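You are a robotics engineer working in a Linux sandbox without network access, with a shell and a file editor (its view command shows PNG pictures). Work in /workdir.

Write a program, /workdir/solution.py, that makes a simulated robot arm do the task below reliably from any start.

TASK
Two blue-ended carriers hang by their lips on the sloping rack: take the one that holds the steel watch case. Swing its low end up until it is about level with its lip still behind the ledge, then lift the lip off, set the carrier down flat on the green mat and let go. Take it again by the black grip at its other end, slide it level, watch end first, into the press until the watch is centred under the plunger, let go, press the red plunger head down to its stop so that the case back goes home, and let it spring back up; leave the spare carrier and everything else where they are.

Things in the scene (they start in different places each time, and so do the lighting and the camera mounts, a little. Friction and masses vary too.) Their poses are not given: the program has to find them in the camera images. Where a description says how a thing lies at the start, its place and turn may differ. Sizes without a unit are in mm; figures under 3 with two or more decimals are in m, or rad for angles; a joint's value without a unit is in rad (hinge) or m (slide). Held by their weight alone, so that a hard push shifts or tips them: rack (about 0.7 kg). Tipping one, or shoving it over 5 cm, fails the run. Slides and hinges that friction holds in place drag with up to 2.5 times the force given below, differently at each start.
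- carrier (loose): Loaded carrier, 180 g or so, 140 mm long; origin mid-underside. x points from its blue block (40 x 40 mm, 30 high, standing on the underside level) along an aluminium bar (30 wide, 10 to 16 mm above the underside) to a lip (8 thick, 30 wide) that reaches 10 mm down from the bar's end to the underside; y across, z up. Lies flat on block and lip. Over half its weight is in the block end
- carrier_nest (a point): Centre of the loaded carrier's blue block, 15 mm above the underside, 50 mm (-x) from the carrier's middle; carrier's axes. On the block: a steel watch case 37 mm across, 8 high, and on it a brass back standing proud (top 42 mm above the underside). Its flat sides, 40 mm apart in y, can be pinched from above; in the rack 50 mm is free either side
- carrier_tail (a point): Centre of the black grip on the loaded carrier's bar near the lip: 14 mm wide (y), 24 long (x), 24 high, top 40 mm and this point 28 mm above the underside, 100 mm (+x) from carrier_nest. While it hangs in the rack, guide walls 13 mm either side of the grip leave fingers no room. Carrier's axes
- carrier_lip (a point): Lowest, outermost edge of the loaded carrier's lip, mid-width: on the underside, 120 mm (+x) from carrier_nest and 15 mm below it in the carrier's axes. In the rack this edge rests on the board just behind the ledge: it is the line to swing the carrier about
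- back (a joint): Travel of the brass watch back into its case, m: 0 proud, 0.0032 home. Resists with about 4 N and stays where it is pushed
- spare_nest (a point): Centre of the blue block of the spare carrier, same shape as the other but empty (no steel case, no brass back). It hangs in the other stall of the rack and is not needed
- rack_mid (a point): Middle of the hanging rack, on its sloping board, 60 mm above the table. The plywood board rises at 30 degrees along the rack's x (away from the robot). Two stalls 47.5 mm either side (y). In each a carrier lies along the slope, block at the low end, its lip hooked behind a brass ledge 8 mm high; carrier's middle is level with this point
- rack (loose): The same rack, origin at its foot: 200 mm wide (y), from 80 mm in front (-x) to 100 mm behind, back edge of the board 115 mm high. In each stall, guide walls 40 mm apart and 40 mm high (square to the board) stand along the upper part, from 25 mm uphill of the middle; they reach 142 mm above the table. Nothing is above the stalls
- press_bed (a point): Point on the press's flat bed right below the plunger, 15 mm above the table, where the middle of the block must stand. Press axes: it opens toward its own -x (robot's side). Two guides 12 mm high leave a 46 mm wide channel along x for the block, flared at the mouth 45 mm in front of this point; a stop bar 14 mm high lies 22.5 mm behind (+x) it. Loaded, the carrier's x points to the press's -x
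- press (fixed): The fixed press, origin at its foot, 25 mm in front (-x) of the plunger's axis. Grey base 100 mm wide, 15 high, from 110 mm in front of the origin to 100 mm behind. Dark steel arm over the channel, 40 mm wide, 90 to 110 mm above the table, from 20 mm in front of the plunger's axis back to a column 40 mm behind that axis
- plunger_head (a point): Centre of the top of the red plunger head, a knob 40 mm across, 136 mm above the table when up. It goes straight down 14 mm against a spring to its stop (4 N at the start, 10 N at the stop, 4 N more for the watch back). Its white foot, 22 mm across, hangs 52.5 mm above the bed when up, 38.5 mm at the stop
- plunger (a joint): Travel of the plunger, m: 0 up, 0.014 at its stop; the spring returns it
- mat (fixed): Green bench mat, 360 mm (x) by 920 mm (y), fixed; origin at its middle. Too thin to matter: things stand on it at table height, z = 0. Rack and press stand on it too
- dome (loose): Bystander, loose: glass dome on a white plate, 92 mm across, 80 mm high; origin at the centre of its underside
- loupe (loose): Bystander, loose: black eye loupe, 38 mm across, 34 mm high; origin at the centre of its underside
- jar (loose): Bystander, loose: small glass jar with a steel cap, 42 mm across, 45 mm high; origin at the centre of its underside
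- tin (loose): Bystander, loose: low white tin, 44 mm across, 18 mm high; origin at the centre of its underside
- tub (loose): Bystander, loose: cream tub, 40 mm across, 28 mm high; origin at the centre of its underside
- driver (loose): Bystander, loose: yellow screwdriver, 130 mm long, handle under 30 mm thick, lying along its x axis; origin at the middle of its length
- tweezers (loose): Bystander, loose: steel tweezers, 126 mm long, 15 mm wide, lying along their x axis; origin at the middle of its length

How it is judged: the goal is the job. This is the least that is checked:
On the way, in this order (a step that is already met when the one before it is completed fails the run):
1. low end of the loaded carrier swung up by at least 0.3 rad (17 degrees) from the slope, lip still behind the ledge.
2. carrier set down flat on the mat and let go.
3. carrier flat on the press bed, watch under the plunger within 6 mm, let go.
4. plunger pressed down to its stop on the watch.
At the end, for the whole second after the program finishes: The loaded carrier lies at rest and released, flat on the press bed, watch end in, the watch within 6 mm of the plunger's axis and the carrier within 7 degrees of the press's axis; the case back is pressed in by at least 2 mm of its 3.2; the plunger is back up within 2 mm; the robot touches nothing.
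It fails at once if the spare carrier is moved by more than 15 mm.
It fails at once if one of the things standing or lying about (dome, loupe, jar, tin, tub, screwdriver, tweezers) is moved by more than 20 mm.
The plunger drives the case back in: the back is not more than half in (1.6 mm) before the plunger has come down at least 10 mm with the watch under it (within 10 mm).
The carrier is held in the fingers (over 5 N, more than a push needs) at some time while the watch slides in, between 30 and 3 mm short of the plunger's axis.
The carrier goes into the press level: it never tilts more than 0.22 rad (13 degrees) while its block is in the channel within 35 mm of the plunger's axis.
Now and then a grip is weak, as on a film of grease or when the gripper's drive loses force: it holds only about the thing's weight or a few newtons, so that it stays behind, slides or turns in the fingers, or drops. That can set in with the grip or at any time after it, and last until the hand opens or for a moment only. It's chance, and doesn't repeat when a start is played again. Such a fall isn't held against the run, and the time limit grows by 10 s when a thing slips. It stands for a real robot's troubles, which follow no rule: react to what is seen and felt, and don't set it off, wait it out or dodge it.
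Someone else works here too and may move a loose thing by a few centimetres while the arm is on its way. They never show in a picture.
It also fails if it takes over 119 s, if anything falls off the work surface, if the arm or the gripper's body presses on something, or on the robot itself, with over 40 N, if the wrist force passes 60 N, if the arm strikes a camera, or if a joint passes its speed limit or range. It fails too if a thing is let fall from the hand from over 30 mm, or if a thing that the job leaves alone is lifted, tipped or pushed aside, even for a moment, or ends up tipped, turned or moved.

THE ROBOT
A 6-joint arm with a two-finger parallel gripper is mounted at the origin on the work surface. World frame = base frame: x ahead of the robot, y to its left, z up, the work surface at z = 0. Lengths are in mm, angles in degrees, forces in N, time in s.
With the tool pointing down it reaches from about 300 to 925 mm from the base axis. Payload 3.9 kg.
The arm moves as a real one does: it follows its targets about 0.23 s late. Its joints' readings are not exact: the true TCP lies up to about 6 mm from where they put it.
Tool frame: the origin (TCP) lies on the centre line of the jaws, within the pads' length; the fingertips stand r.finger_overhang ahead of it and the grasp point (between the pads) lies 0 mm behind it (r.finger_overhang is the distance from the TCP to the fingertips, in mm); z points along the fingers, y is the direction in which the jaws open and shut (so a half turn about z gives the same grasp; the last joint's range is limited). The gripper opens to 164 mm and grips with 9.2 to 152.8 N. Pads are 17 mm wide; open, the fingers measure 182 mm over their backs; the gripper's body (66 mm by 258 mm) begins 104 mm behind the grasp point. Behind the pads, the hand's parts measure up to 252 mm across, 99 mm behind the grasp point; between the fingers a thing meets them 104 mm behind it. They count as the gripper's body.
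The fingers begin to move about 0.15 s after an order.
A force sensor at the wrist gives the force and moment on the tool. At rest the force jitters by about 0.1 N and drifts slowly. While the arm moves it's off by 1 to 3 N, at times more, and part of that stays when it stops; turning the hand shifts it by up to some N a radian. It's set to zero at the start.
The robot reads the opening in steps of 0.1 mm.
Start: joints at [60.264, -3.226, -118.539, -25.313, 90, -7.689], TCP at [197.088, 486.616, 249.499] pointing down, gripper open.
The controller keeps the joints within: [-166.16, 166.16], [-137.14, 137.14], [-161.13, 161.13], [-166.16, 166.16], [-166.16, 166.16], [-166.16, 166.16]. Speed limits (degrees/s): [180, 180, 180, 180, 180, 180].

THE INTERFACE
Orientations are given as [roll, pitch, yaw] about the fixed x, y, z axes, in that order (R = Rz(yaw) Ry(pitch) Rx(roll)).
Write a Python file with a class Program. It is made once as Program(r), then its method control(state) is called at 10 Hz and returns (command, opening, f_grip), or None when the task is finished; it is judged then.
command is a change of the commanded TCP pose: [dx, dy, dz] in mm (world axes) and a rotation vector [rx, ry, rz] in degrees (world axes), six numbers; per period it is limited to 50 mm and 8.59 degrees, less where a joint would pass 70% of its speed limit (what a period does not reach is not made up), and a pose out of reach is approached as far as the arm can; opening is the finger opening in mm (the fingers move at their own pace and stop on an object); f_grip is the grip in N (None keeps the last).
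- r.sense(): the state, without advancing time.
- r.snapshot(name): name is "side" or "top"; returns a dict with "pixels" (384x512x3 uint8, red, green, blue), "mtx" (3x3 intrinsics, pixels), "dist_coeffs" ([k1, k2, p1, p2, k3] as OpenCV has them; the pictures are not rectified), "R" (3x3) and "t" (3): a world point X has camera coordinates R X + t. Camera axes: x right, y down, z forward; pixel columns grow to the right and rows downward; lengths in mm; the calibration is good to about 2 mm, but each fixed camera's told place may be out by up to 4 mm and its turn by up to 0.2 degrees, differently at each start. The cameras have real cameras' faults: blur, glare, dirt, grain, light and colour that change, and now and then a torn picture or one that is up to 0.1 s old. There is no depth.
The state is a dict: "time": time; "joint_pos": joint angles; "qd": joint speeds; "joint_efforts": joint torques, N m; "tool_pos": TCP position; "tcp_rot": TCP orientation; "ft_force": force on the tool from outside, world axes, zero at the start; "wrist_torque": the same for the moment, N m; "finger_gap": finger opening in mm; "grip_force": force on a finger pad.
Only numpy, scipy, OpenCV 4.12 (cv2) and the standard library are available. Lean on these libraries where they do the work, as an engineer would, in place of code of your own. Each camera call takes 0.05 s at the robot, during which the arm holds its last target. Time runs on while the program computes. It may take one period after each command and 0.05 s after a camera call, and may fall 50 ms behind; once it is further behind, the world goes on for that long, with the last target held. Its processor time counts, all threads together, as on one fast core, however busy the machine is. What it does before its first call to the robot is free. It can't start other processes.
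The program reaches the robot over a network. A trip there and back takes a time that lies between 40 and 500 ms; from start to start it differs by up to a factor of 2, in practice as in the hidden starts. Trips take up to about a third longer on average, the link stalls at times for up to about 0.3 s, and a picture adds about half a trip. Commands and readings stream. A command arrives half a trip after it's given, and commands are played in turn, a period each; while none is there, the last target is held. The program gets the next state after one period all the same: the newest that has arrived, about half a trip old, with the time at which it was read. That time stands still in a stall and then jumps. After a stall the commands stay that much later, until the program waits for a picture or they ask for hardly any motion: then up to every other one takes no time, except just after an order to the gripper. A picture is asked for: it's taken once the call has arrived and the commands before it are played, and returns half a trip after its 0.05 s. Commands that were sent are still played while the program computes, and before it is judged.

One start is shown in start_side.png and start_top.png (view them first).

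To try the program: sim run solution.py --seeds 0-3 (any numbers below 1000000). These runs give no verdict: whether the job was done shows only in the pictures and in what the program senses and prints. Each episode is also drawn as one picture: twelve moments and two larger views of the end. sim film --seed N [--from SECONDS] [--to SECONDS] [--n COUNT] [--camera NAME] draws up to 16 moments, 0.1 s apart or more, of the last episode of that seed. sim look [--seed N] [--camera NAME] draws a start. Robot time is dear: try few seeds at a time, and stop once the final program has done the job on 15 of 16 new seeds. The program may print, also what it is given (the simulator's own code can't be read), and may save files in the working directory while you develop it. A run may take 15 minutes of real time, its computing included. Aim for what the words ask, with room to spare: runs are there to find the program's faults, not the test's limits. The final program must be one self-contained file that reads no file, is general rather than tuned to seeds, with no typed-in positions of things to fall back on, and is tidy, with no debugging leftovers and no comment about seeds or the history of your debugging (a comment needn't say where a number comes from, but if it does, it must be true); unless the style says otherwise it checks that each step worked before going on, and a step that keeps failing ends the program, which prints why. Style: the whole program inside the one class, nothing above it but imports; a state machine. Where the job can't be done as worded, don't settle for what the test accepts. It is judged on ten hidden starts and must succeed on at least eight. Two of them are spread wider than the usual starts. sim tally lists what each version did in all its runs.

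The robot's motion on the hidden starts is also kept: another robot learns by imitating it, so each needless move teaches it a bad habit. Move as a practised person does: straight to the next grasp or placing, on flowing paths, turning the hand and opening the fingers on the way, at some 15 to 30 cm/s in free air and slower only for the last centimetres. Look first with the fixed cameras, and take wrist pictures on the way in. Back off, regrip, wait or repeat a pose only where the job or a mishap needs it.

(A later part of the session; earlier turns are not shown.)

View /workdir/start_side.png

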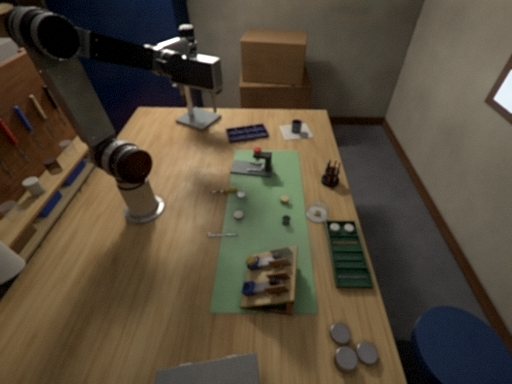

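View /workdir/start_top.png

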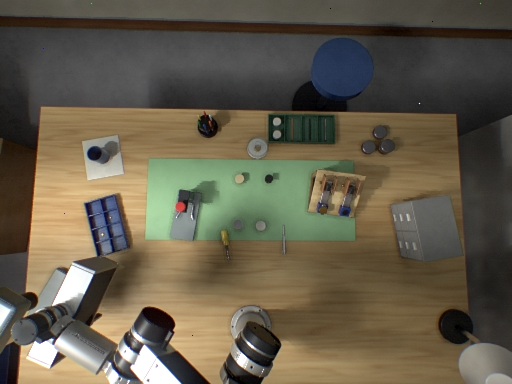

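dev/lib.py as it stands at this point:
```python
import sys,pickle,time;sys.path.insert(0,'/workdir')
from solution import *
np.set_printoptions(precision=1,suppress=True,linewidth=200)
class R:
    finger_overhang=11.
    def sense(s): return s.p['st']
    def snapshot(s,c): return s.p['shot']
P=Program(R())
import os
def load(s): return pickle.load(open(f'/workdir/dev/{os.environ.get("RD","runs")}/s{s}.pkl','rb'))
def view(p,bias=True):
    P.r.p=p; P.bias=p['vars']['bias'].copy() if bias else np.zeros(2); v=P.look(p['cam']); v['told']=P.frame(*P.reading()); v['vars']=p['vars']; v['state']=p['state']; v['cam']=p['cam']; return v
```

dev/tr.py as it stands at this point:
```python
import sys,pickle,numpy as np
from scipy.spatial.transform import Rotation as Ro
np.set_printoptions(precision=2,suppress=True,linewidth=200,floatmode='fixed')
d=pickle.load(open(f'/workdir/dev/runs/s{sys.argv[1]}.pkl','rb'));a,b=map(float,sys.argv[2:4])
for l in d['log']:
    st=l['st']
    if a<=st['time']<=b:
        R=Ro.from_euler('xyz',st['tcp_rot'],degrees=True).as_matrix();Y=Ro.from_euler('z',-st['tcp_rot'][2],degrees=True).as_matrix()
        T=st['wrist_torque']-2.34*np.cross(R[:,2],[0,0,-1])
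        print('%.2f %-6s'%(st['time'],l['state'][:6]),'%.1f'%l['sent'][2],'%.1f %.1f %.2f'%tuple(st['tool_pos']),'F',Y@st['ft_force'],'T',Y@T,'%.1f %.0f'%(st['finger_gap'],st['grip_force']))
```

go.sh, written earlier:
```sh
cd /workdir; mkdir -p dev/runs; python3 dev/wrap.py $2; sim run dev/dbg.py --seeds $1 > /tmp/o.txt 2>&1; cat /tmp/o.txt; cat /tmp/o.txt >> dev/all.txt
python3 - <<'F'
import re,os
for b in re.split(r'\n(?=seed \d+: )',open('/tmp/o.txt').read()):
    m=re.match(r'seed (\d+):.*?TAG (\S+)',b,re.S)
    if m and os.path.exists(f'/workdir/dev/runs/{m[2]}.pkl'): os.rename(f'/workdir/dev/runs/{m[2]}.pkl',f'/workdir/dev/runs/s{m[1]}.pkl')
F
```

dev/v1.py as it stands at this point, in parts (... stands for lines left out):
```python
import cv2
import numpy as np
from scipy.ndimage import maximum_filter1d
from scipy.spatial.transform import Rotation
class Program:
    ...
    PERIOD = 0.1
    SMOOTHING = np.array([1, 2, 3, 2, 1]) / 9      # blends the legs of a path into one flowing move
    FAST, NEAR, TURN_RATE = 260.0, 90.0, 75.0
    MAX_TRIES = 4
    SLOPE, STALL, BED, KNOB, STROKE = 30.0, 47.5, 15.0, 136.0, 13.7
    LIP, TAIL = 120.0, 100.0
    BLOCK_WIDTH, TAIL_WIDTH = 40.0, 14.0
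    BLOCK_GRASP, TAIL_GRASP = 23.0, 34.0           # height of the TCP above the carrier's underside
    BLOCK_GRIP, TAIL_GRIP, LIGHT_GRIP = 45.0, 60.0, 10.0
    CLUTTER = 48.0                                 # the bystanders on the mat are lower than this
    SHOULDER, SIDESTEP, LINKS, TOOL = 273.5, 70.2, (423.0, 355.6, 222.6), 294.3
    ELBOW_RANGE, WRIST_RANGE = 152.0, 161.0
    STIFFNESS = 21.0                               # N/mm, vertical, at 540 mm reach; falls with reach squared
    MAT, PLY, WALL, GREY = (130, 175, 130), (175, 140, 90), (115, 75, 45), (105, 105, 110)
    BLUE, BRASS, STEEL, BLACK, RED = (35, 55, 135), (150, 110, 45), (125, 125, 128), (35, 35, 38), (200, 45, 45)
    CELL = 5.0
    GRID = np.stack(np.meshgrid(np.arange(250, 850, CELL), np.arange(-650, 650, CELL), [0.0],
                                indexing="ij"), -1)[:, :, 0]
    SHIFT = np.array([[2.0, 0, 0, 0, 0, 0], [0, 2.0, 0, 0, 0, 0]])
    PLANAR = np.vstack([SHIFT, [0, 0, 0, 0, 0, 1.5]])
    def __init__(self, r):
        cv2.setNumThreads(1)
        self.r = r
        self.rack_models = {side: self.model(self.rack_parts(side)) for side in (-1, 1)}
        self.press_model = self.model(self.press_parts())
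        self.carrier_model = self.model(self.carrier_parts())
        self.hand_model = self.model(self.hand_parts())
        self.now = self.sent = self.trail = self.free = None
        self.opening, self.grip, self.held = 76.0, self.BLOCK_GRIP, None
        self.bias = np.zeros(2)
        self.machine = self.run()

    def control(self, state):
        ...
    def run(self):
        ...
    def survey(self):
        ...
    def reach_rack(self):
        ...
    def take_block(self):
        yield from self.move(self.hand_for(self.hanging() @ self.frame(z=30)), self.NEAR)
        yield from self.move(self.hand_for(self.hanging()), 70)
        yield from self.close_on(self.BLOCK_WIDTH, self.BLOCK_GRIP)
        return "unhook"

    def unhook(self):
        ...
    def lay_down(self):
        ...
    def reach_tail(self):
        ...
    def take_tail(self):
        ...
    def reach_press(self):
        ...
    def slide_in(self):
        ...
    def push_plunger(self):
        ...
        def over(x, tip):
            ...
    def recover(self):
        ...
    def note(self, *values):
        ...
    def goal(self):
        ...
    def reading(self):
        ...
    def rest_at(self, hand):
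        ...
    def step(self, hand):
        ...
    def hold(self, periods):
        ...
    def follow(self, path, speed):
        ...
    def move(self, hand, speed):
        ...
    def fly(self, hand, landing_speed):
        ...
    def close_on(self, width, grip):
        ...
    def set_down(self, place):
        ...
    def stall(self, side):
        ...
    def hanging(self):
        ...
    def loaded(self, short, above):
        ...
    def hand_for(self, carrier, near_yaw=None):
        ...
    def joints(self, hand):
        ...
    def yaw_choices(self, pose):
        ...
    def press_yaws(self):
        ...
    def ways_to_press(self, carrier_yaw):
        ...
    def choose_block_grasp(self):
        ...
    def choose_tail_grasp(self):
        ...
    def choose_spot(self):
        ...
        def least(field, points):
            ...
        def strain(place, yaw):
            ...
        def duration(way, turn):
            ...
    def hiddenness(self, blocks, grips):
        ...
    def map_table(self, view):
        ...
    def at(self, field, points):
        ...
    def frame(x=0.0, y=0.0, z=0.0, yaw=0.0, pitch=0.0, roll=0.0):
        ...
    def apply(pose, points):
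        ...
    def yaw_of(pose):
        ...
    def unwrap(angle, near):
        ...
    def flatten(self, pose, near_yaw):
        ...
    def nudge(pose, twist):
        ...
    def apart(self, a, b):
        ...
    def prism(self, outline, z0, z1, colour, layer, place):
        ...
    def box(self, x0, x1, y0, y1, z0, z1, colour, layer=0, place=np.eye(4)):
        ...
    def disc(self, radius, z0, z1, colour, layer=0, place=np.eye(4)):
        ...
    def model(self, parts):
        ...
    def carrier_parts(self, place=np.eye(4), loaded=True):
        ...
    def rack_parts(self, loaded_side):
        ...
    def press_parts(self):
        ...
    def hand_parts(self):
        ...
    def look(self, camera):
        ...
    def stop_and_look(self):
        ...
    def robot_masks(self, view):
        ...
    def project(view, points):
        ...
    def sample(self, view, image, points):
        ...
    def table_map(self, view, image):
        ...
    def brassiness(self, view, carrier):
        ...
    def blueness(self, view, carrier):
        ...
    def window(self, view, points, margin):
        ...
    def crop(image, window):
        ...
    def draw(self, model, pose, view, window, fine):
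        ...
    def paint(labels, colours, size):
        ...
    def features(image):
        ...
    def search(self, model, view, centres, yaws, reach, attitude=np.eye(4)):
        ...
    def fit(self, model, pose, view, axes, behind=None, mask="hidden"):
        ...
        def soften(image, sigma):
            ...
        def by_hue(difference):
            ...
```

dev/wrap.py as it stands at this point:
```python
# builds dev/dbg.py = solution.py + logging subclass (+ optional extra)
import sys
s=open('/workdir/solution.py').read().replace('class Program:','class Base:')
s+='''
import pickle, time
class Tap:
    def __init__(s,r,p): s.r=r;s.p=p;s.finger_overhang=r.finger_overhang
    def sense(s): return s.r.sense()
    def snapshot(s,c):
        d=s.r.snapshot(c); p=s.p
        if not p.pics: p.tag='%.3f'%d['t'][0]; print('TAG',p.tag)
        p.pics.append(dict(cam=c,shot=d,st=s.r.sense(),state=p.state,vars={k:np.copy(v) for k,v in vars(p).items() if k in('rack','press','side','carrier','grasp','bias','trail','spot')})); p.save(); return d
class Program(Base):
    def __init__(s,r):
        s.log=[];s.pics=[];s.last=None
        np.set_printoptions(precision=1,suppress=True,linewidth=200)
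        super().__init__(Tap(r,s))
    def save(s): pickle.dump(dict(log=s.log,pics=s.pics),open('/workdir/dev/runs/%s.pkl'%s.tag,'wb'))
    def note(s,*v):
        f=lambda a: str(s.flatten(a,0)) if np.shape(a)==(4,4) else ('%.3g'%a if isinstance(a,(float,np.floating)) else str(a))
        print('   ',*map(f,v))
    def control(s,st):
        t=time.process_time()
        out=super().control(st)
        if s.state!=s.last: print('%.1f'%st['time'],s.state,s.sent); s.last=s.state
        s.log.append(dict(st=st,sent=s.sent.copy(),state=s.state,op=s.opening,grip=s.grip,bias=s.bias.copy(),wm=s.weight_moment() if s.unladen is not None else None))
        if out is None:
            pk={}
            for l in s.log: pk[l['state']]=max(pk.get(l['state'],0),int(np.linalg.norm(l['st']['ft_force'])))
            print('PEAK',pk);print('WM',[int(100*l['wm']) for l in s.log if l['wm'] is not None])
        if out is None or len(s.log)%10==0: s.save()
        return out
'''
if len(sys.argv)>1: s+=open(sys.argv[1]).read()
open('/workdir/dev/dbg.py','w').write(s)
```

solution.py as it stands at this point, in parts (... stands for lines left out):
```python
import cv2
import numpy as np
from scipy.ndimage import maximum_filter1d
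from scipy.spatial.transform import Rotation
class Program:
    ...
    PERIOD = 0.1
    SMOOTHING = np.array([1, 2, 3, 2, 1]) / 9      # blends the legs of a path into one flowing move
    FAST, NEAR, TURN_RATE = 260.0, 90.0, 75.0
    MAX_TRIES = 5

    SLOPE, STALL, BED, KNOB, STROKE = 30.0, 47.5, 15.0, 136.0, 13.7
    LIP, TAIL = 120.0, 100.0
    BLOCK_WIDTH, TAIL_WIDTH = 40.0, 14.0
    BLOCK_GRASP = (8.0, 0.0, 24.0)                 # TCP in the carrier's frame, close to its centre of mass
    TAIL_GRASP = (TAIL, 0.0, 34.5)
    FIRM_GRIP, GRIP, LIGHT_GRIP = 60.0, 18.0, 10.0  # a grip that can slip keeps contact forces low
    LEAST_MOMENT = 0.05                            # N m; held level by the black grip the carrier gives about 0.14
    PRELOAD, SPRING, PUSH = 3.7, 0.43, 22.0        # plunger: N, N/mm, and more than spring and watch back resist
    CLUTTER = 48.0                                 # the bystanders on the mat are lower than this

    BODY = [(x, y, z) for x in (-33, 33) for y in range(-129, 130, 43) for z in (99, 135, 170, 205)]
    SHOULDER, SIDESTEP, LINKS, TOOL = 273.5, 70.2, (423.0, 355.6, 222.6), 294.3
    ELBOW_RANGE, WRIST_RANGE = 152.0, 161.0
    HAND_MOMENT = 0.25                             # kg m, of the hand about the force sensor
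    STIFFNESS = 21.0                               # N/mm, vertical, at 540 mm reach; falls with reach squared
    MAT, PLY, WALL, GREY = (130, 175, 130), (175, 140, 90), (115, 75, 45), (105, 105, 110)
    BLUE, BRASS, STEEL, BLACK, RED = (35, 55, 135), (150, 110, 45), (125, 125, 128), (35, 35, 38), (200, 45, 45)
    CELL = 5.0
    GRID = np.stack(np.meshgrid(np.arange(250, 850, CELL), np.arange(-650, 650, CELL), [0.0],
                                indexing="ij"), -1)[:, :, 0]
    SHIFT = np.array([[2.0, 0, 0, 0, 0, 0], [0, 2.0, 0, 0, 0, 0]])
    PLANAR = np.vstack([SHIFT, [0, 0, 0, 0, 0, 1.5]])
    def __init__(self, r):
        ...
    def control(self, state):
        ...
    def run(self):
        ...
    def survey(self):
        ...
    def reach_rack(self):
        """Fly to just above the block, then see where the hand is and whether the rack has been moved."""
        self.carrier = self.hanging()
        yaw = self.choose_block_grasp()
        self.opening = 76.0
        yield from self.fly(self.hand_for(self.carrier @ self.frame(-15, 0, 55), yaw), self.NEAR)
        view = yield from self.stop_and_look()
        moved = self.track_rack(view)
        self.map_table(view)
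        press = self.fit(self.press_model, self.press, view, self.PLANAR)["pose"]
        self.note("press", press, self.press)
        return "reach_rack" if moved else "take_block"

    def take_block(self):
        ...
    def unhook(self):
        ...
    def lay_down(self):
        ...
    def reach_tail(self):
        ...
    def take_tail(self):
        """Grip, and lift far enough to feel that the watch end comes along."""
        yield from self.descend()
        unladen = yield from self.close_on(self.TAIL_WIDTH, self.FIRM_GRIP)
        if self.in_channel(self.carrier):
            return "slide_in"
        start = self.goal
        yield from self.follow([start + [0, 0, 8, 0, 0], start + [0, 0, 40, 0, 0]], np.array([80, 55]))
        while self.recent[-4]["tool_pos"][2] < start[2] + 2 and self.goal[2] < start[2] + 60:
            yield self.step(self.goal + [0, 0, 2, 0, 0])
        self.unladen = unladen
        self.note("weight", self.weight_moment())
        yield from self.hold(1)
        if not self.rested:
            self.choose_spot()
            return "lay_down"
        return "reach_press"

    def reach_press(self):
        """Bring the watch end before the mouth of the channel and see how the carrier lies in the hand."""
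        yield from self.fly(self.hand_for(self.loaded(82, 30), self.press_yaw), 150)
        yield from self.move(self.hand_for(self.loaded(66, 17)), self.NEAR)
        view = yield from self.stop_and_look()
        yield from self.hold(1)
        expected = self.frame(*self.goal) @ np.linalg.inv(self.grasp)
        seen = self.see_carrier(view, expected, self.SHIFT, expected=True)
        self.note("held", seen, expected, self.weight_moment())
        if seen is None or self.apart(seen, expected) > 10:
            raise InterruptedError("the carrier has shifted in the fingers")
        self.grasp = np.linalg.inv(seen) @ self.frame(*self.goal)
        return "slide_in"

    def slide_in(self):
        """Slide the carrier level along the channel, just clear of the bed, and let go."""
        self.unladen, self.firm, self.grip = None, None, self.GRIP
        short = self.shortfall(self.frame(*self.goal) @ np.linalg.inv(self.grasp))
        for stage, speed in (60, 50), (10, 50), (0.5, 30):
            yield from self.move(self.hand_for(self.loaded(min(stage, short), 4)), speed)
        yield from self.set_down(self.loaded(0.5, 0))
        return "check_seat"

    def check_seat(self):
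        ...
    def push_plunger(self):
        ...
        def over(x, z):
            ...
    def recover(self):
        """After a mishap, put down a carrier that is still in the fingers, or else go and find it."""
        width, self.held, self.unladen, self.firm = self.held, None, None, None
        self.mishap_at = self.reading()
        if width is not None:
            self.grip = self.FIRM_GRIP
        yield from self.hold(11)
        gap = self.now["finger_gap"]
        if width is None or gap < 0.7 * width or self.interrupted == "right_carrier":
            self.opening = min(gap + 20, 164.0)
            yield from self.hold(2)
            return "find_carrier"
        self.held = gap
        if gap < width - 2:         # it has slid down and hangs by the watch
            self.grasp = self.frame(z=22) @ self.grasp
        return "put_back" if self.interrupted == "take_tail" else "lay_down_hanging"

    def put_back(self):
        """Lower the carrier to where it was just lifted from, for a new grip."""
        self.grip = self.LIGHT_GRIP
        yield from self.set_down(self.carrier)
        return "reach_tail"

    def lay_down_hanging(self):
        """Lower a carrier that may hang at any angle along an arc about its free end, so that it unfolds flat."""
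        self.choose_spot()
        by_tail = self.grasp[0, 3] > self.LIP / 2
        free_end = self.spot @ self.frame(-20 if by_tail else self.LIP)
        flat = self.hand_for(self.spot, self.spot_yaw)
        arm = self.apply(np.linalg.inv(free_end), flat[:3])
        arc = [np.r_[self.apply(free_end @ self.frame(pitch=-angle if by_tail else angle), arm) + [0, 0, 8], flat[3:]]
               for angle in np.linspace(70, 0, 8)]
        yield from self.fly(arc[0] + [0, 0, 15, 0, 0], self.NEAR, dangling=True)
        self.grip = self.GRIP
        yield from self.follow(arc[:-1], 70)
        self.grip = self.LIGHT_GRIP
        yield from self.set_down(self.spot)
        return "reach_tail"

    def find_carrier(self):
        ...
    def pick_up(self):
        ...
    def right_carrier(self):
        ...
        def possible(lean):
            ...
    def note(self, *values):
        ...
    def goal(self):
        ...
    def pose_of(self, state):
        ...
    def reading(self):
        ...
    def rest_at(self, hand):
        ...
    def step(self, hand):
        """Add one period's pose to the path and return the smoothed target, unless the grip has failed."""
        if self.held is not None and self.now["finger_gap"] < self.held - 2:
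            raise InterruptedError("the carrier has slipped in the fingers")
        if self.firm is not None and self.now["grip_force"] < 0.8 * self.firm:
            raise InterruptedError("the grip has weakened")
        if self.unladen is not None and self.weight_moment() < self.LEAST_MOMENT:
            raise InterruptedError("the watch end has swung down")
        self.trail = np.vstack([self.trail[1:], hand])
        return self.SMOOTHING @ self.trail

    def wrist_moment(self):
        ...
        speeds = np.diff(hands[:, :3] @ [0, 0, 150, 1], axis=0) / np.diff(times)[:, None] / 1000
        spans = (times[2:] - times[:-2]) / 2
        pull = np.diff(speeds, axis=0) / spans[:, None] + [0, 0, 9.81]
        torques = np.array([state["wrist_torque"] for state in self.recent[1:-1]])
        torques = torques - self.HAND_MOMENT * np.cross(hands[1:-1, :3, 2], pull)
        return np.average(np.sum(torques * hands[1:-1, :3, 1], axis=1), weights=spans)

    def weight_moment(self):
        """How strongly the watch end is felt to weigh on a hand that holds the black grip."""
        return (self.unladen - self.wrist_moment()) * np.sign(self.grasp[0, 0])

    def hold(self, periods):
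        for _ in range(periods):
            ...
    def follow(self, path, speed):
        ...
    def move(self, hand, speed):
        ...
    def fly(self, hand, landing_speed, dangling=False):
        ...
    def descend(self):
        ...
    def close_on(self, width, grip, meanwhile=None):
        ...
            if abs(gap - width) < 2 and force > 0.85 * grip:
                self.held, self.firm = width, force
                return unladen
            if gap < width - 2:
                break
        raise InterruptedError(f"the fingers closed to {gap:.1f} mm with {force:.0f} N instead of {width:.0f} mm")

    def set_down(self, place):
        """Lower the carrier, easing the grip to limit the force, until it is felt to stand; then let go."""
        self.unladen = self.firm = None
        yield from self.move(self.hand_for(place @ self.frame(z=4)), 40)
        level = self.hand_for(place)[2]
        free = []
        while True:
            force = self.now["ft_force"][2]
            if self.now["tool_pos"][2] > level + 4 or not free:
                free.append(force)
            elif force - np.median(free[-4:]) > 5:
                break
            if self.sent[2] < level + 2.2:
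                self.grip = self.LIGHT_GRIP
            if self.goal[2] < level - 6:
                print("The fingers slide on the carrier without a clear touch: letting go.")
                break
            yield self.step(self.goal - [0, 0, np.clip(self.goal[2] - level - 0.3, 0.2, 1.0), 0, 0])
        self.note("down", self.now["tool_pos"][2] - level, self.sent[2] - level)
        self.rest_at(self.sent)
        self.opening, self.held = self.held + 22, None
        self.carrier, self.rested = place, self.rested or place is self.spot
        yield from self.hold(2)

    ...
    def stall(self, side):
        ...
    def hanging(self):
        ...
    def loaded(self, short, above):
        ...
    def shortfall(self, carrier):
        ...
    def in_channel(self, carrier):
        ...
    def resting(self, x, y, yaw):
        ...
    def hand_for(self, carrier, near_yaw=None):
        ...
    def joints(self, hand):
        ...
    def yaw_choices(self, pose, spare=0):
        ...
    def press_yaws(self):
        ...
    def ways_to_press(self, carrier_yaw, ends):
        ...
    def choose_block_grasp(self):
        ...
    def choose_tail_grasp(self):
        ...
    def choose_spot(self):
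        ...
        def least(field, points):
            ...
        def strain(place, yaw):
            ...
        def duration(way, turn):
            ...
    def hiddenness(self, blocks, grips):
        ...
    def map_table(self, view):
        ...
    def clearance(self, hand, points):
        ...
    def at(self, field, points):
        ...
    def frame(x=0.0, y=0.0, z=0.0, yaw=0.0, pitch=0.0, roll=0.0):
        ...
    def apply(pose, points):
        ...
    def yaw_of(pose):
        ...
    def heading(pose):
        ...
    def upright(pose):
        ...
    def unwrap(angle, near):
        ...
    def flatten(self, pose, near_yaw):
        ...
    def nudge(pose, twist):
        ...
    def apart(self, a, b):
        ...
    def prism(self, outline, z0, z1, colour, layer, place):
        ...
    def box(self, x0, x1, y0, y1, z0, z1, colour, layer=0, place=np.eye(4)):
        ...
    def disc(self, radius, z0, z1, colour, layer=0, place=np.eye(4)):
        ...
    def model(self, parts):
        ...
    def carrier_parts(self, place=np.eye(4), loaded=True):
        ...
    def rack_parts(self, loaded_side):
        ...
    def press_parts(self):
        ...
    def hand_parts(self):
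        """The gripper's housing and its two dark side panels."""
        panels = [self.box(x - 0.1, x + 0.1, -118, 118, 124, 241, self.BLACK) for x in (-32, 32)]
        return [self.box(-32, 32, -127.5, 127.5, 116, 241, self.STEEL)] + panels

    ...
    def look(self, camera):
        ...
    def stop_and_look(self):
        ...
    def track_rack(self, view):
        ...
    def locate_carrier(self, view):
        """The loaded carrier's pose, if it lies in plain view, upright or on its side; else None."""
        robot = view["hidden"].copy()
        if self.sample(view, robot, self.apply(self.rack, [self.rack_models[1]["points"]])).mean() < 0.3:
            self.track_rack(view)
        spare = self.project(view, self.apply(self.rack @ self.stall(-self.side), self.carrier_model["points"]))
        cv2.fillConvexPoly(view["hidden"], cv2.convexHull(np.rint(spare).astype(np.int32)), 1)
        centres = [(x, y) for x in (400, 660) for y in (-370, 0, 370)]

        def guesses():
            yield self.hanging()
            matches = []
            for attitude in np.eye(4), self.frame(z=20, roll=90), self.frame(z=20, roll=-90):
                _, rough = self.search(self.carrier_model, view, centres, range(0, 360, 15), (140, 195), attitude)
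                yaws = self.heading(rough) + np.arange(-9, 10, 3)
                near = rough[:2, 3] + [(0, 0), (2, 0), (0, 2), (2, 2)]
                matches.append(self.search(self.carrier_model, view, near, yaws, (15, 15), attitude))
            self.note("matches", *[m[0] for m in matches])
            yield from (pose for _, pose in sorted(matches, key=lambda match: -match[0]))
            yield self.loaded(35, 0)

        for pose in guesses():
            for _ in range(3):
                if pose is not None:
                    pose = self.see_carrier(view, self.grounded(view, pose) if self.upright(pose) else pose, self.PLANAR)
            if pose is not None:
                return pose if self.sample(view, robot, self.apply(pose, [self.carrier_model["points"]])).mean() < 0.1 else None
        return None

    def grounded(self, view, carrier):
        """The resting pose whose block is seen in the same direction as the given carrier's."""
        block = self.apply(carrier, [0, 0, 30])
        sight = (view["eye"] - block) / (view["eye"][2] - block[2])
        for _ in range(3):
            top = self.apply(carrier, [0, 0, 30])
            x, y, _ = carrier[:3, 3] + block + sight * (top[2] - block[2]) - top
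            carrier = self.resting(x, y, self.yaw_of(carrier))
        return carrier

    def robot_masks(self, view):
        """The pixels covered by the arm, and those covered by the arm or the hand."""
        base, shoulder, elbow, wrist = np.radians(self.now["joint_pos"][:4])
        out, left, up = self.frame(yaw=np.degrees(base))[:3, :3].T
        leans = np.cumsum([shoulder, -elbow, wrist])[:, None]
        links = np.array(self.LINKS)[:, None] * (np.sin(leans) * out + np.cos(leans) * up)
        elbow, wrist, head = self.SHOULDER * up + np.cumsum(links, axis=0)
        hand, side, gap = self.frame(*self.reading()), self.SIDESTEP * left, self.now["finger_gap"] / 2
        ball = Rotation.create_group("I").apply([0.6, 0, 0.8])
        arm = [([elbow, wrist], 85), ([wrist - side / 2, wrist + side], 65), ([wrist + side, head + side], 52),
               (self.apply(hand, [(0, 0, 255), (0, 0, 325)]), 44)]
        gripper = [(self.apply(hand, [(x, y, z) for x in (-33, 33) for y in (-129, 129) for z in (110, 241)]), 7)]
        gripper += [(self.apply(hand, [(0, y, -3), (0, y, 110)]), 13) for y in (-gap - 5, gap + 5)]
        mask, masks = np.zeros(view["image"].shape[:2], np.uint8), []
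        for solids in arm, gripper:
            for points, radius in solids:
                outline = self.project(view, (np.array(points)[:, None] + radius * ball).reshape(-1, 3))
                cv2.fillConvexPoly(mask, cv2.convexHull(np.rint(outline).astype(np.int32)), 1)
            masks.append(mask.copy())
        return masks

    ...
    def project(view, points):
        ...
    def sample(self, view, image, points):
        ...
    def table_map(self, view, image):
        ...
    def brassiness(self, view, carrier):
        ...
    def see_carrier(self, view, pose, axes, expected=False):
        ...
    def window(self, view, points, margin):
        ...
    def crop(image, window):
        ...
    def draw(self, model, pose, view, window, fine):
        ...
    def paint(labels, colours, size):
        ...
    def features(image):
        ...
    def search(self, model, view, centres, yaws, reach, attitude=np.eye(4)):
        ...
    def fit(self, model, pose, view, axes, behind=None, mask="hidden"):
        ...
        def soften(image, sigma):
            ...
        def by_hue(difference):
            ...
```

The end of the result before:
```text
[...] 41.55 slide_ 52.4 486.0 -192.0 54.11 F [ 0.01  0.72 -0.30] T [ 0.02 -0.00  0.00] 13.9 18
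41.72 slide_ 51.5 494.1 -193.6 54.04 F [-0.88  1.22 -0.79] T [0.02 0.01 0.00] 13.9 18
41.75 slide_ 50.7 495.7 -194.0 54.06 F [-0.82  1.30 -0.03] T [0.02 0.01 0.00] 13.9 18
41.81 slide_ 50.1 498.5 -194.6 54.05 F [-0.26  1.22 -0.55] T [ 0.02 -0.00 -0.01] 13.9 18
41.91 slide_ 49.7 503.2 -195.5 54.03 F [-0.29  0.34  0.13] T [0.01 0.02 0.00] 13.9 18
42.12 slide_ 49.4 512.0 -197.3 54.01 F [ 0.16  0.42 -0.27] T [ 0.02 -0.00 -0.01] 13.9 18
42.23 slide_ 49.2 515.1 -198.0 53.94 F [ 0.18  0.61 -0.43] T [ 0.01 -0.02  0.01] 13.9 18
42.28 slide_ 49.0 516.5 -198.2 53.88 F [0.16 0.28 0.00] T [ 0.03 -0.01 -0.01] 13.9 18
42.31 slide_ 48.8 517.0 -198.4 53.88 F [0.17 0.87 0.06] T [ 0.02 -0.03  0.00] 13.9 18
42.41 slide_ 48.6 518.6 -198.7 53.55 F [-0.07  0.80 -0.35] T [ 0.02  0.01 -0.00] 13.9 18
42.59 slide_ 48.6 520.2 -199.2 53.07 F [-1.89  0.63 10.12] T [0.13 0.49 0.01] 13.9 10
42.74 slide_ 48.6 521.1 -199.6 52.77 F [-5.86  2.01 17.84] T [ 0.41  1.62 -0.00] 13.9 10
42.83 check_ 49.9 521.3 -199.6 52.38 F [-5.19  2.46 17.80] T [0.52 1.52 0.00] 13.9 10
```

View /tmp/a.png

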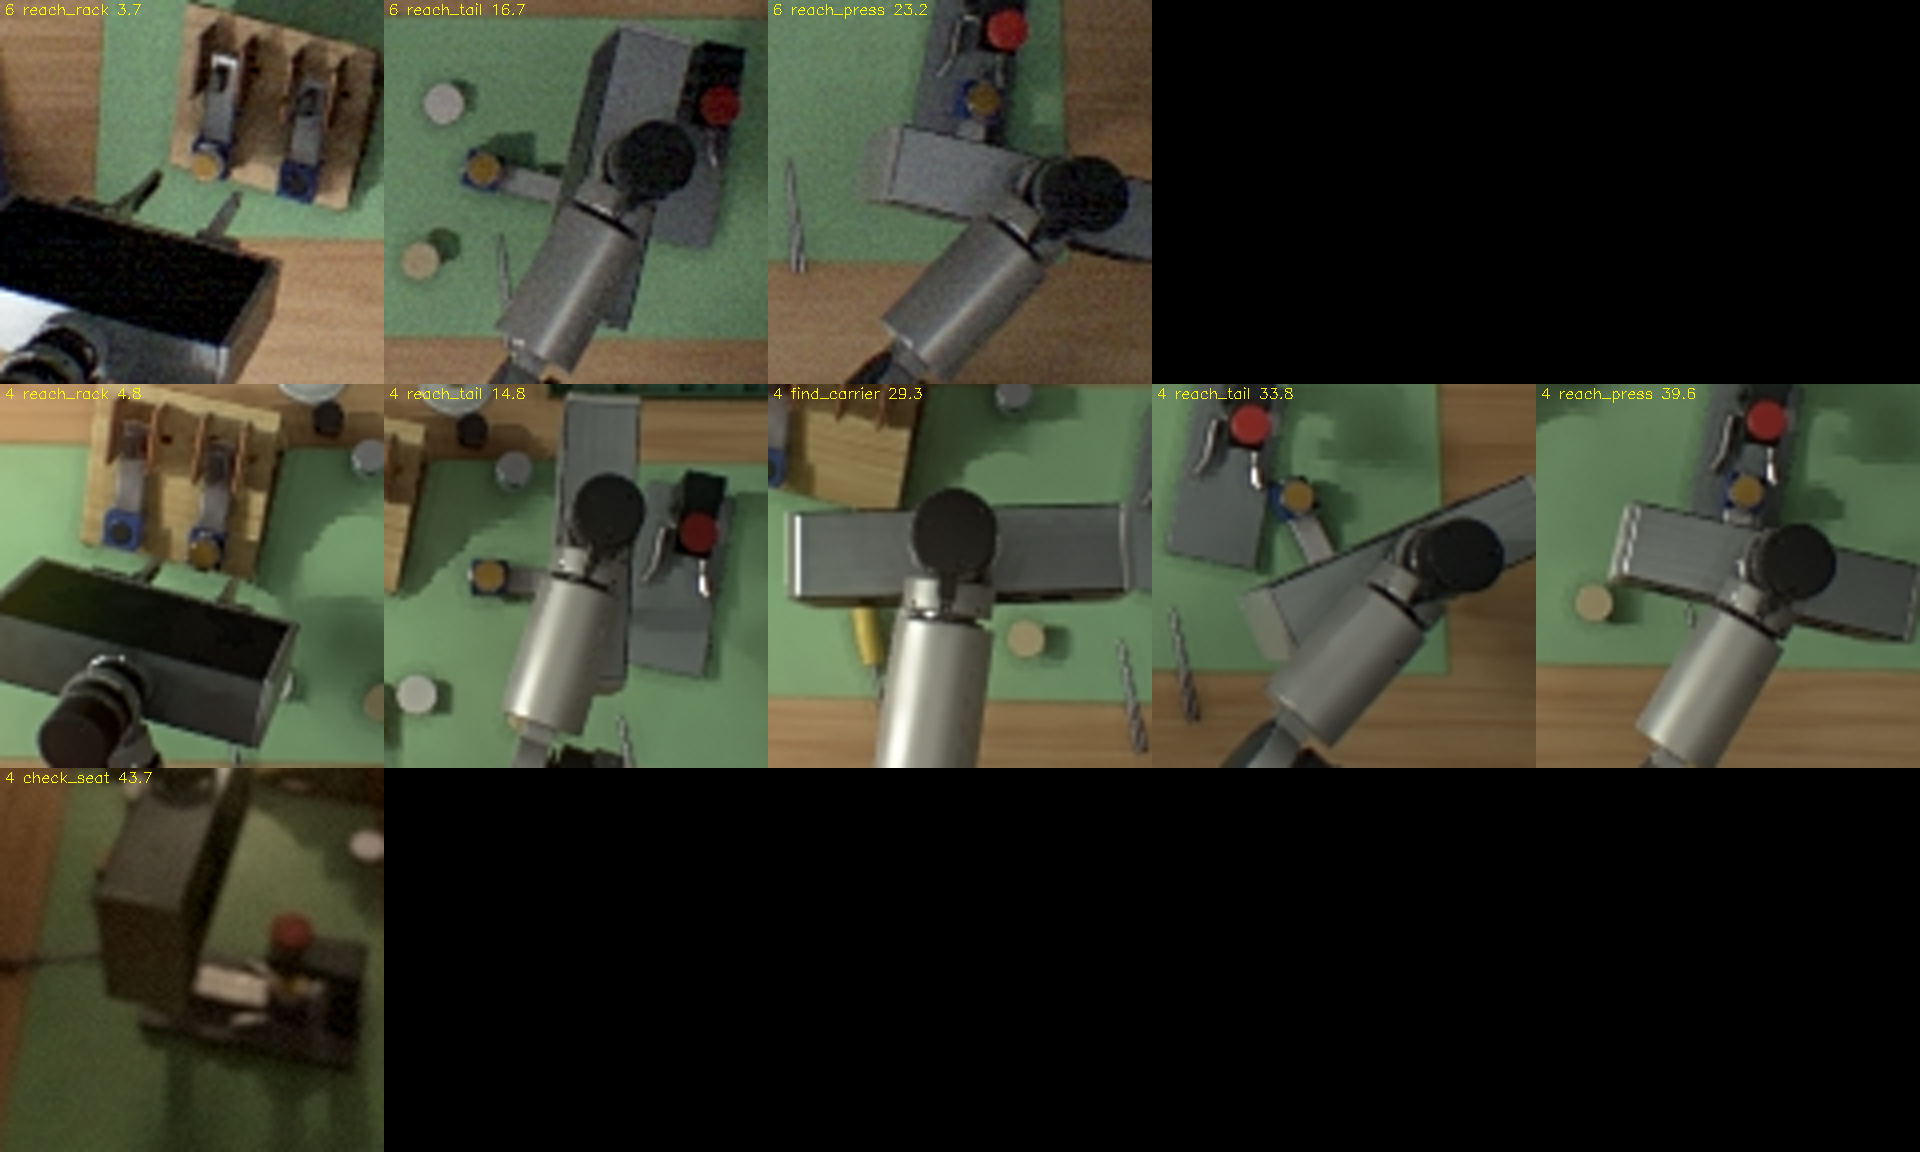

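```bash
cd /workdir; python3 - <<'E'
s=open('solution.py').read()
def rep(a,b):
    global s
    assert a in s,a
    s=s.replace(a,b)
def between(a,b,new):
    global s
    i=s.index(a);j=s.index(b,i); s=s[:i]+new+s[j:]
between("    FIRM_GRIP, GRIP","    LEAST_MOMENT",'''    FIRM_GRIP, SLIDING_GRIP, BLOCK_GRIP, LIGHT_GRIP = 60.0, 32.0, 22.0, 10.0
''')
between("    LEAST_MOMENT","    PRELOAD",'''    MOMENT = 0.14                                  # N m, of the carrier held level by the black grip
''')
rep("self.unladen, self.firm, self.grip = None, None, self.GRIP","self.unladen, self.firm, self.grip = None, None, self.SLIDING_GRIP")
rep('''        self.grip = self.GRIP
        yield from self.follow(arc[:-1], 70)
        self.grip = self.LIGHT_GRIP
''','''        self.grip = self.BLOCK_GRIP
        yield from self.follow(arc, 60)
''')
rep("self.GRIP","self.BLOCK_GRIP")
rep('''        self.grip = self.LIGHT_GRIP
        yield from self.set_down(self.carrier)''','''        yield from self.set_down(self.carrier)''')
between("        if self.unladen is not None and","        self.trail = np.vstack",'''        if self.unladen is not None:
            sense = np.sign(self.grasp[0, 0])
            missing = self.MOMENT - sense * (self.unladen - self.wrist_moment())
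            if missing > 0.6 * self.MOMENT:
                raise InterruptedError("the weight of the watch end is not felt")
            self.unladen += 0.15 * sense * missing      # the sensor drifts slowly as the hand turns
''')
between("    def weight_moment(","    def hold(","")
rep('''        self.note("weight", self.weight_moment())
''','');rep(", self.weight_moment())",")")
between("    def set_down(","        self.note(\"down\"",'''    def set_down(self, place):
        """Lower the carrier until it is felt to stand, then let go. A light grip slips before the force grows."""
        self.unladen, self.firm, self.grip = None, None, self.LIGHT_GRIP
        aloft = np.median([state["ft_force"][2] for state in self.recent])
        level = self.hand_for(place)[2]
        yield from self.move(self.hand_for(place @ self.frame(z=4)), 40)
        while self.now["ft_force"][2] - aloft < 7:
            if self.goal[2] < level - 6:
                self.opening, self.held = self.held + 22, None
                raise InterruptedError("the carrier was not felt to touch down")
            yield self.step(self.goal - [0, 0, np.clip(self.goal[2] - level - 0.3, 0.2, 1.0), 0, 0])
''')
rep('''        if width is None or gap < 0.7 * width or self.interrupted == "right_carrier":''','''        if width is None or gap < 0.7 * width or self.interrupted in ("slide_in", "right_carrier"):''')
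rep("        if gap < width - 2:         # it has","        if self.TAIL_WIDTH + 2 < gap < self.BLOCK_WIDTH - 2:        # it has")
rep('''        press = self.fit(self.press_model, self.press, view, self.PLANAR)["pose"]
        self.note("press", press, self.press)
''','')
rep('''        self.grasp = np.linalg.inv(seen) @ self.frame(*self.goal)
''','''        self.grasp = np.linalg.inv(seen) @ self.frame(*self.goal)
        self.cover(view, seen)
        press = self.fit(self.press_model, self.press, view, self.SHIFT)["pose"]
        self.note("press", press, self.press)
        if self.apart(press, self.press) > 4:       # one of the pictures was torn: go by the one that shows both
            self.press = press
''')
between("        spare = self.project(","        centres = [(x, y) for x in (400, 660)","        self.cover(view, self.rack @ self.stall(-self.side))\n")
rep('''    def grounded(''','''    def cover(self, view, carrier):
        """Leave the pixels of a carrier out of further searches and fits in this view."""
        outline = self.project(view, self.apply(carrier, self.carrier_model["points"]))
        cv2.fillConvexPoly(view["hidden"], cv2.convexHull(np.rint(outline).astype(np.int32)), 1)

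    def grounded(''')
rep("self.loaded(min(stage, short), 4)","self.loaded(min(stage, short), 4.5)")
open('solution.py','w').write(s)
w=open('dev/wrap.py').read()
w=w.replace("s.weight_moment()","(s.unladen-s.wrist_moment())*np.sign(s.grasp[0,0])")
open('dev/wrap.py','w').write(w)
E
cd dev; RD=runs1 OPENBLAS_NUM_THREADS=1 python3 - <<'E'
from lib import *
for s in range(9):
    d=load(s)['pics'];P.first=view(d[0]);v=view(d[3]);P.press=d[1]['vars']['press'];P.cover(v,P.loaded(66,17))
    print(s,*[(P.fit(P.press_model,P.nudge(P.press,np.r_[0,k,0,0,0,0]),v,P.SHIFT)['pose']-P.press)[:2,3] for k in(0,10,-10)])
E
python3 tr.py 6 5.6 8.9 | cut -c1-115
```

```text
0 [-0.2 -0. ] [-0.2 -0.1] [-0.2  0. ]
1 [0.4 0.1] [0.3 0.2] [0.4 0.1]
2 [0.4 0.2] [0.4 0.2] [0.3 0.4]
3 [ 0.1 -0.4] [ 0.  -0.3] [ 0.1 -0.3]
4 [ 0.3 -0.1] [ 0.2 -0.1] [ 0.7 -0.2]
5 [-0.2  0.1] [-0.3 -0. ] [-0.2 -0. ]
6 [0.4 0.5] [0.3 0.5] [0.5 0.5]
7 [-0.1 -0. ] [0. 0.] [-0.  0.]
8 [-0.2  0.3] [-0.2  0.3] [-0.2  0.3]
5.67 take_b 59.8 450.7 318.2 61.44 F [ 0.81 -0.50  0.67] T [-0.04  0.02  0.02] 76.0 0
5.78 take_b 59.8 451.1 318.1 60.76 F [ 0.32 -0.75  0.65] T [-0.04  0.03  0.02] 69.0 0
5.90 take_b 59.8 451.3 318.1 60.47 F [ 0.43 -0.57  0.43] T [-0.04  0.02  0.01] 51.4 0
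6.00 unhook 60.4 451.3 318.2 60.38 F [-1.88 -1.16  2.15] T [-0.23  0.33 -0.13] 40.0 18
6.07 unhook 62.2 451.3 318.2 60.36 F [-2.79 -2.12  2.93] T [-0.36  0.39 -0.20] 40.0 18
6.17 unhook 65.9 451.3 318.2 60.32 F [-3.55 -2.59  3.88] T [-0.50  0.45 -0.28] 40.0 18
6.29 unhook 70.8 451.3 318.2 60.36 F [-3.32 -2.37  4.52] T [-0.47  0.33 -0.27] 40.0 18
6.38 unhook 76.3 451.3 318.2 60.35 F [-3.69 -2.52  5.10] T [-0.51  0.31 -0.28] 40.0 18
6.48 unhook 81.9 451.4 318.2 60.35 F [-4.17 -2.23  5.54] T [-0.43  0.37 -0.24] 40.0 18
6.55 unhook 87.5 451.3 318.2 60.36 F [-4.24 -2.30  5.67] T [-0.42  0.36 -0.23] 40.0 18
6.65 unhook 93.1 451.4 318.2 60.36 F [-4.17 -0.78  5.22] T [-0.09  0.39 -0.04] 40.0 18
6.81 unhook 98.7 451.2 317.9 60.44 F [ 1.56  0.29 -0.68] T [ 0.12 -0.11  0.12] 40.0 18
6.88 unhook 104.3 450.9 317.7 61.20 F [ 0.78 -0.39 -1.16] T [0.06 0.01 0.10] 40.0 18
6.96 unhook 109.9 450.5 317.8 62.80 F [ 0.14  0.66 -0.85] T [0.20 0.21 0.30] 40.0 18
7.06 unhook 115.0 449.8 318.0 65.93 F [-0.80 -0.68 -1.27] T [-0.07  0.35 -0.03] 39.8 18
7.19 unhook 119.2 448.9 318.6 71.82 F [ 0.01 -0.82 -1.84] T [-0.05  0.33  0.01] 39.8 18
7.28 unhook 122.7 448.4 318.8 76.47 F [-0.20 -0.81 -1.06] T [-0.04  0.30  0.01] 39.8 18
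7.38 unhook 126.5 447.9 319.0 81.79 F [-0.46 -0.61 -0.91] T [-0.02  0.30  0.03] 39.8 18
7.49 unhook 131.7 447.5 319.1 87.71 F [-0.03 -1.06 -1.59] T [-0.02  0.29  0.03] 39.8 18
7.58 unhook 137.9 447.3 319.1 92.26 F [-0.71 -1.59 -1.33] T [0.00 0.27 0.03] 39.8 18
7.67 unhook 144.6 447.3 319.1 97.40 F [-0.32 -0.04 -1.21] T [0.01 0.27 0.04] 39.8 18
7.75 unhook 150.9 447.4 319.0 102.03 F [-0.09 -0.57 -1.27] T [0.03 0.22 0.06] 39.8 18
7.82 unhook 157.0 447.7 318.9 105.74 F [-0.05 -0.45 -1.44] T [0.05 0.16 0.05] 39.8 18
7.92 lay_do 163.4 448.1 318.6 110.99 F [ 0.54 -0.94 -1.90] T [-0.01  0.05  0.04] 39.8 18
8.08 lay_do 169.4 448.6 318.1 118.60 F [ 0.75 -1.31 -2.56] T [-0.03  0.01  0.02] 39.8 18
8.21 lay_do 174.3 448.6 317.9 123.92 F [ 0.83 -0.90 -2.44] T [-0.04 -0.02  0.03] 39.8 18
8.27 lay_do 177.0 448.6 317.9 126.84 F [ 0.89 -0.47 -3.30] T [-0.01 -0.02  0.02] 39.8 18
8.36 lay_do 178.0 448.2 318.2 132.07 F [ 0.38 -0.63 -2.07] T [ 0.01 -0.00  0.02] 39.8 18
8.48 lay_do 178.0 446.1 318.6 139.99 F [ 0.90 -0.67 -2.03] T [-0.04 -0.06  0.03] 39.8 18
8.58 lay_do 178.0 441.7 320.0 146.54 F [ 0.50 -0.73 -2.24] T [-0.08  0.00  0.03] 39.8 18
8.66 lay_do 178.0 437.4 321.7 151.96 F [ 0.88 -0.43 -1.45] T [ 0.02 -0.06  0.02] 39.8 18
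8.76 lay_do 177.8 430.2 323.3 158.46 F [-0.00 -0.42 -1.48] T [0.05 0.05 0.03] 39.8 18
8.87 lay_do 176.6 422.8 322.0 164.69 F [-0.08 -0.39 -1.68] T [0.05 0.12 0.04] 39.8 18
```

```bash
cd /workdir; sed -i 's/-118, 118, 124, 241/-118, 118, 120, 237/; s/127.5, 116, 241/127.5, 112, 237/; s/for z in (110, 241)/for z in (106, 237)/' solution.py; grep -n "237" solution.py; cat > dev/f.sh <<'E'
grep -v -e printed -e TAG -e "  press " -e " rack " -e watch -e "^ *[0-9.]* [a-z_]* \[" -e picture -e spot -e peaks | sed 's/  */ /g'
E
bash dev/go.sh 100-107 | bash dev/f.sh; grep peaks /tmp/o.txt | cut -d: -f3-
```

```text
804:        panels = [self.box(x - 0.1, x + 0.1, -118, 118, 120, 237, self.BLACK) for x in (-32, 32)]
805:        return [self.box(-32, 32, -127.5, 127.5, 112, 237, self.STEEL)] + panels
906:        gripper = [(self.apply(hand, [(x, y, z) for x in (-33, 33) for y in (-129, 129) for z in (106, 237)]), 7)]
seed 100: ran (35.64 s, 0.56 s of it while the program computed)
 survey 0.608 0.899 136 -29.9
 down 1.73 -0.9
 15.5 s, take_tail: the grip has weakened
 down 13.6 1.19
 down 1.14 -1.5
 seat 1 1.24 1.2
 pressed 150 14.3 22.1
 Done: the case back is pressed home.
 PEAK {'reach_rack': 2, 'take_block': 2, 'unhook': 2, 'lay_down': 10, 'reach_tail': 18, 'take_tail': 5, 'recover': 1, 'put_back': 18, 'reach_press': 3, 'slide_in': 9, 'check_seat': 10, 'push_plunger': 32, 'done': 3}
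 WM [10, 14, 14, 14, 14, 14, 14, 14, 14, 13, 12, 12, 12, 13, 13, 13, 13, 13, 14]
seed 101: ran (33.02 s, 0.53 s of it while the program computed)
 survey 0.608 0.777 -21.9 50.8
 down 0.0612 -2.3
 down 0.798 -1.5
 seat 1 1.08 1.06
 pressed 150 14.2 22.7
 Done: the case back is pressed home.
 PEAK {'reach_rack': 2, 'take_block': 1, 'unhook': 5, 'lay_down': 9, 'reach_tail': 18, 'take_tail': 3, 'reach_press': 3, 'slide_in': 8, 'check_seat': 9, 'push_plunger': 32, 'done': 1}
 WM [11, 11, 11, 11, 12, 12, 12, 12, 12, 11, 11, 12, 12, 12, 13, 13, 15, 15, 15, 15, 12, 13, 14, 14, 15]
seed 102: ran (30.75 s, 0.49 s of it while the program computed)
 survey 0.587 0.865 -28.5 55.9
 down 1.16 -1.5
 down 0.79 -1.7
 seat 1 1.22 1.27
 pressed 150 13.9 22.9
 Done: the case back is pressed home.
 PEAK {'reach_rack': 2, 'take_block': 1, 'unhook': 4, 'lay_down': 11, 'reach_tail': 23, 'take_tail': 5, 'reach_press': 3, 'slide_in': 9, 'check_seat': 10, 'push_plunger': 33, 'done': 4}
 WM [15, 15, 15, 15, 14, 14, 13, 14, 14, 13, 12, 12, 12, 12, 13, 13, 13, 13, 13, 14, 14, 15]
seed 103: ran (33.26 s, 0.4 s of it while the program computed)
 survey 0.783 0.743 67.9 -11
 down 1.13 -1.3
 down 0.524 -1.7
 seat 1 1.07 1.05
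 pressed 150 14.1 22.6
 Done: the case back is pressed home.
 PEAK {'reach_rack': 2, 'take_block': 1, 'unhook': 7, 'lay_down': 8, 'reach_tail': 15, 'take_tail': 6, 'reach_press': 4, 'slide_in': 13, 'check_seat': 10, 'push_plunger': 32, 'done': 0}
 WM [15, 18, 17, 16, 16, 16, 15, 15, 14, 14, 14, 14, 14, 13, 13, 13, 13, 14, 13, 14, 14, 14, 14, 14, 14, 14, 15, 15, 14]
seed 104: ran (47.13 s, 1.77 s of it while the program computed)
 survey 0.774 0.895 93.6 -25
 down 0.494 -1.9
 15.7 s, take_tail: the grip has weakened
 20.6 s, put_back: the carrier was not felt to touch down
 matches 0.822 0.546 0.516
 down 0.578 -1.9
 seat 1 1.27 1.16
 pressed 149 13.6 24
 Done: the case back is pressed home.
 PEAK {'reach_rack': 3, 'take_block': 1, 'unhook': 4, 'lay_down': 8, 'reach_tail': 14, 'take_tail': 4, 'recover': 7, 'put_back': 2, 'find_carrier': 7, 'reach_press': 3, 'slide_in': 9, 'check_seat': 11, 'push_plunger': 38, 'done': 3}
 WM [14, 14, 14, 14, 14, 14, 14, 13, 13, 13, 13, 13, 13, 13, 13, 13, 13, 13, 12, 12, 12, 12, 12, 13, 13, 13, 14]
seed 105: ran (31.37 s, 0.54 s of it while the program computed)
 survey 0.576 0.928 -19.7 65.9
 down 0.799 -1.5
 down 0.512 -2.1
 seat 1 1.21 1.11
 pressed 150 14 22.4
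 Done: the case back is pressed home.
 PEAK {'reach_rack': 2, 'take_block': 1, 'unhook': 5, 'lay_down': 7, 'reach_tail': 15, 'take_tail': 4, 'reach_press': 3, 'slide_in': 12, 'check_seat': 14, 'push_plunger': 32, 'done': 1}
 WM [13, 12, 12, 12, 12, 12, 13, 13, 14, 14, 13, 13, 12, 12, 12, 12, 13, 13, 13, 13, 13, 12, 13, 13, 13, 13, 13, 15]
seed 106: ran (53.08 s, 0.78 s of it while the program computed)
 survey 0.578 0.888 -17.2 45.9
 8.5 s, lay_down: the carrier has slipped in the fingers
 down 2.09 -0.9
 28.1 s, reach_press: the grip has weakened
 down 1.75 -0.9
 down 1.1 -1.5
 seat 1 1.05 1.11
 pressed 150 14.2 22.3
 Done: the case back is pressed home.
 PEAK {'reach_rack': 2, 'take_block': 1, 'unhook': 6, 'lay_down': 10, 'recover': 2, 'find_carrier': 2, 'reach_tail': 21, 'take_tail': 5, 'reach_press': 2, 'lay_down_hanging': 11, 'slide_in': 8, 'check_seat': 10, 'push_plunger': 34, 'done': 5}
 WM [12, 12, 13, 13, 10, 13, 13, 13, 14, 13, 13, 14, 14, 14, 13, 12, 12, 12, 13, 14, 14]
seed 107: ran (32.19 s, 0.47 s of it while the program computed)
 survey 0.744 0.889 107 -16
 down 1.32 -1.5
 down 0.597 -1.7
 seat 1 1.27 1.28
 pressed 149 13.9 22.2
 Done: the case back is pressed home.
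 PEAK {'reach_rack': 2, 'take_block': 2, 'unhook': 5, 'lay_down': 10, 'reach_tail': 19, 'take_tail': 5, 'reach_press': 4, 'slide_in': 7, 'check_seat': 9, 'push_plunger': 33, 'done': 4}
 WM [15, 14, 14, 14, 14, 14, 14, 14, 14, 13, 13, 13, 13, 13, 13, 13, 13, 13, 13, 12, 13, 13, 14, 14, 14, 13, 14]
8 run
 32.71, 'joint_speed': 0.4}
 32.29, 'joint_speed': 0.3}
 34.12, 'joint_speed': 0.42}
 32.97, 'joint_speed': 0.35}
 38.11, 'joint_speed': 0.42}
 32.25, 'joint_speed': 0.41}
 34.04, 'joint_speed': 0.41}
 32.86, 'joint_speed': 0.42}
```

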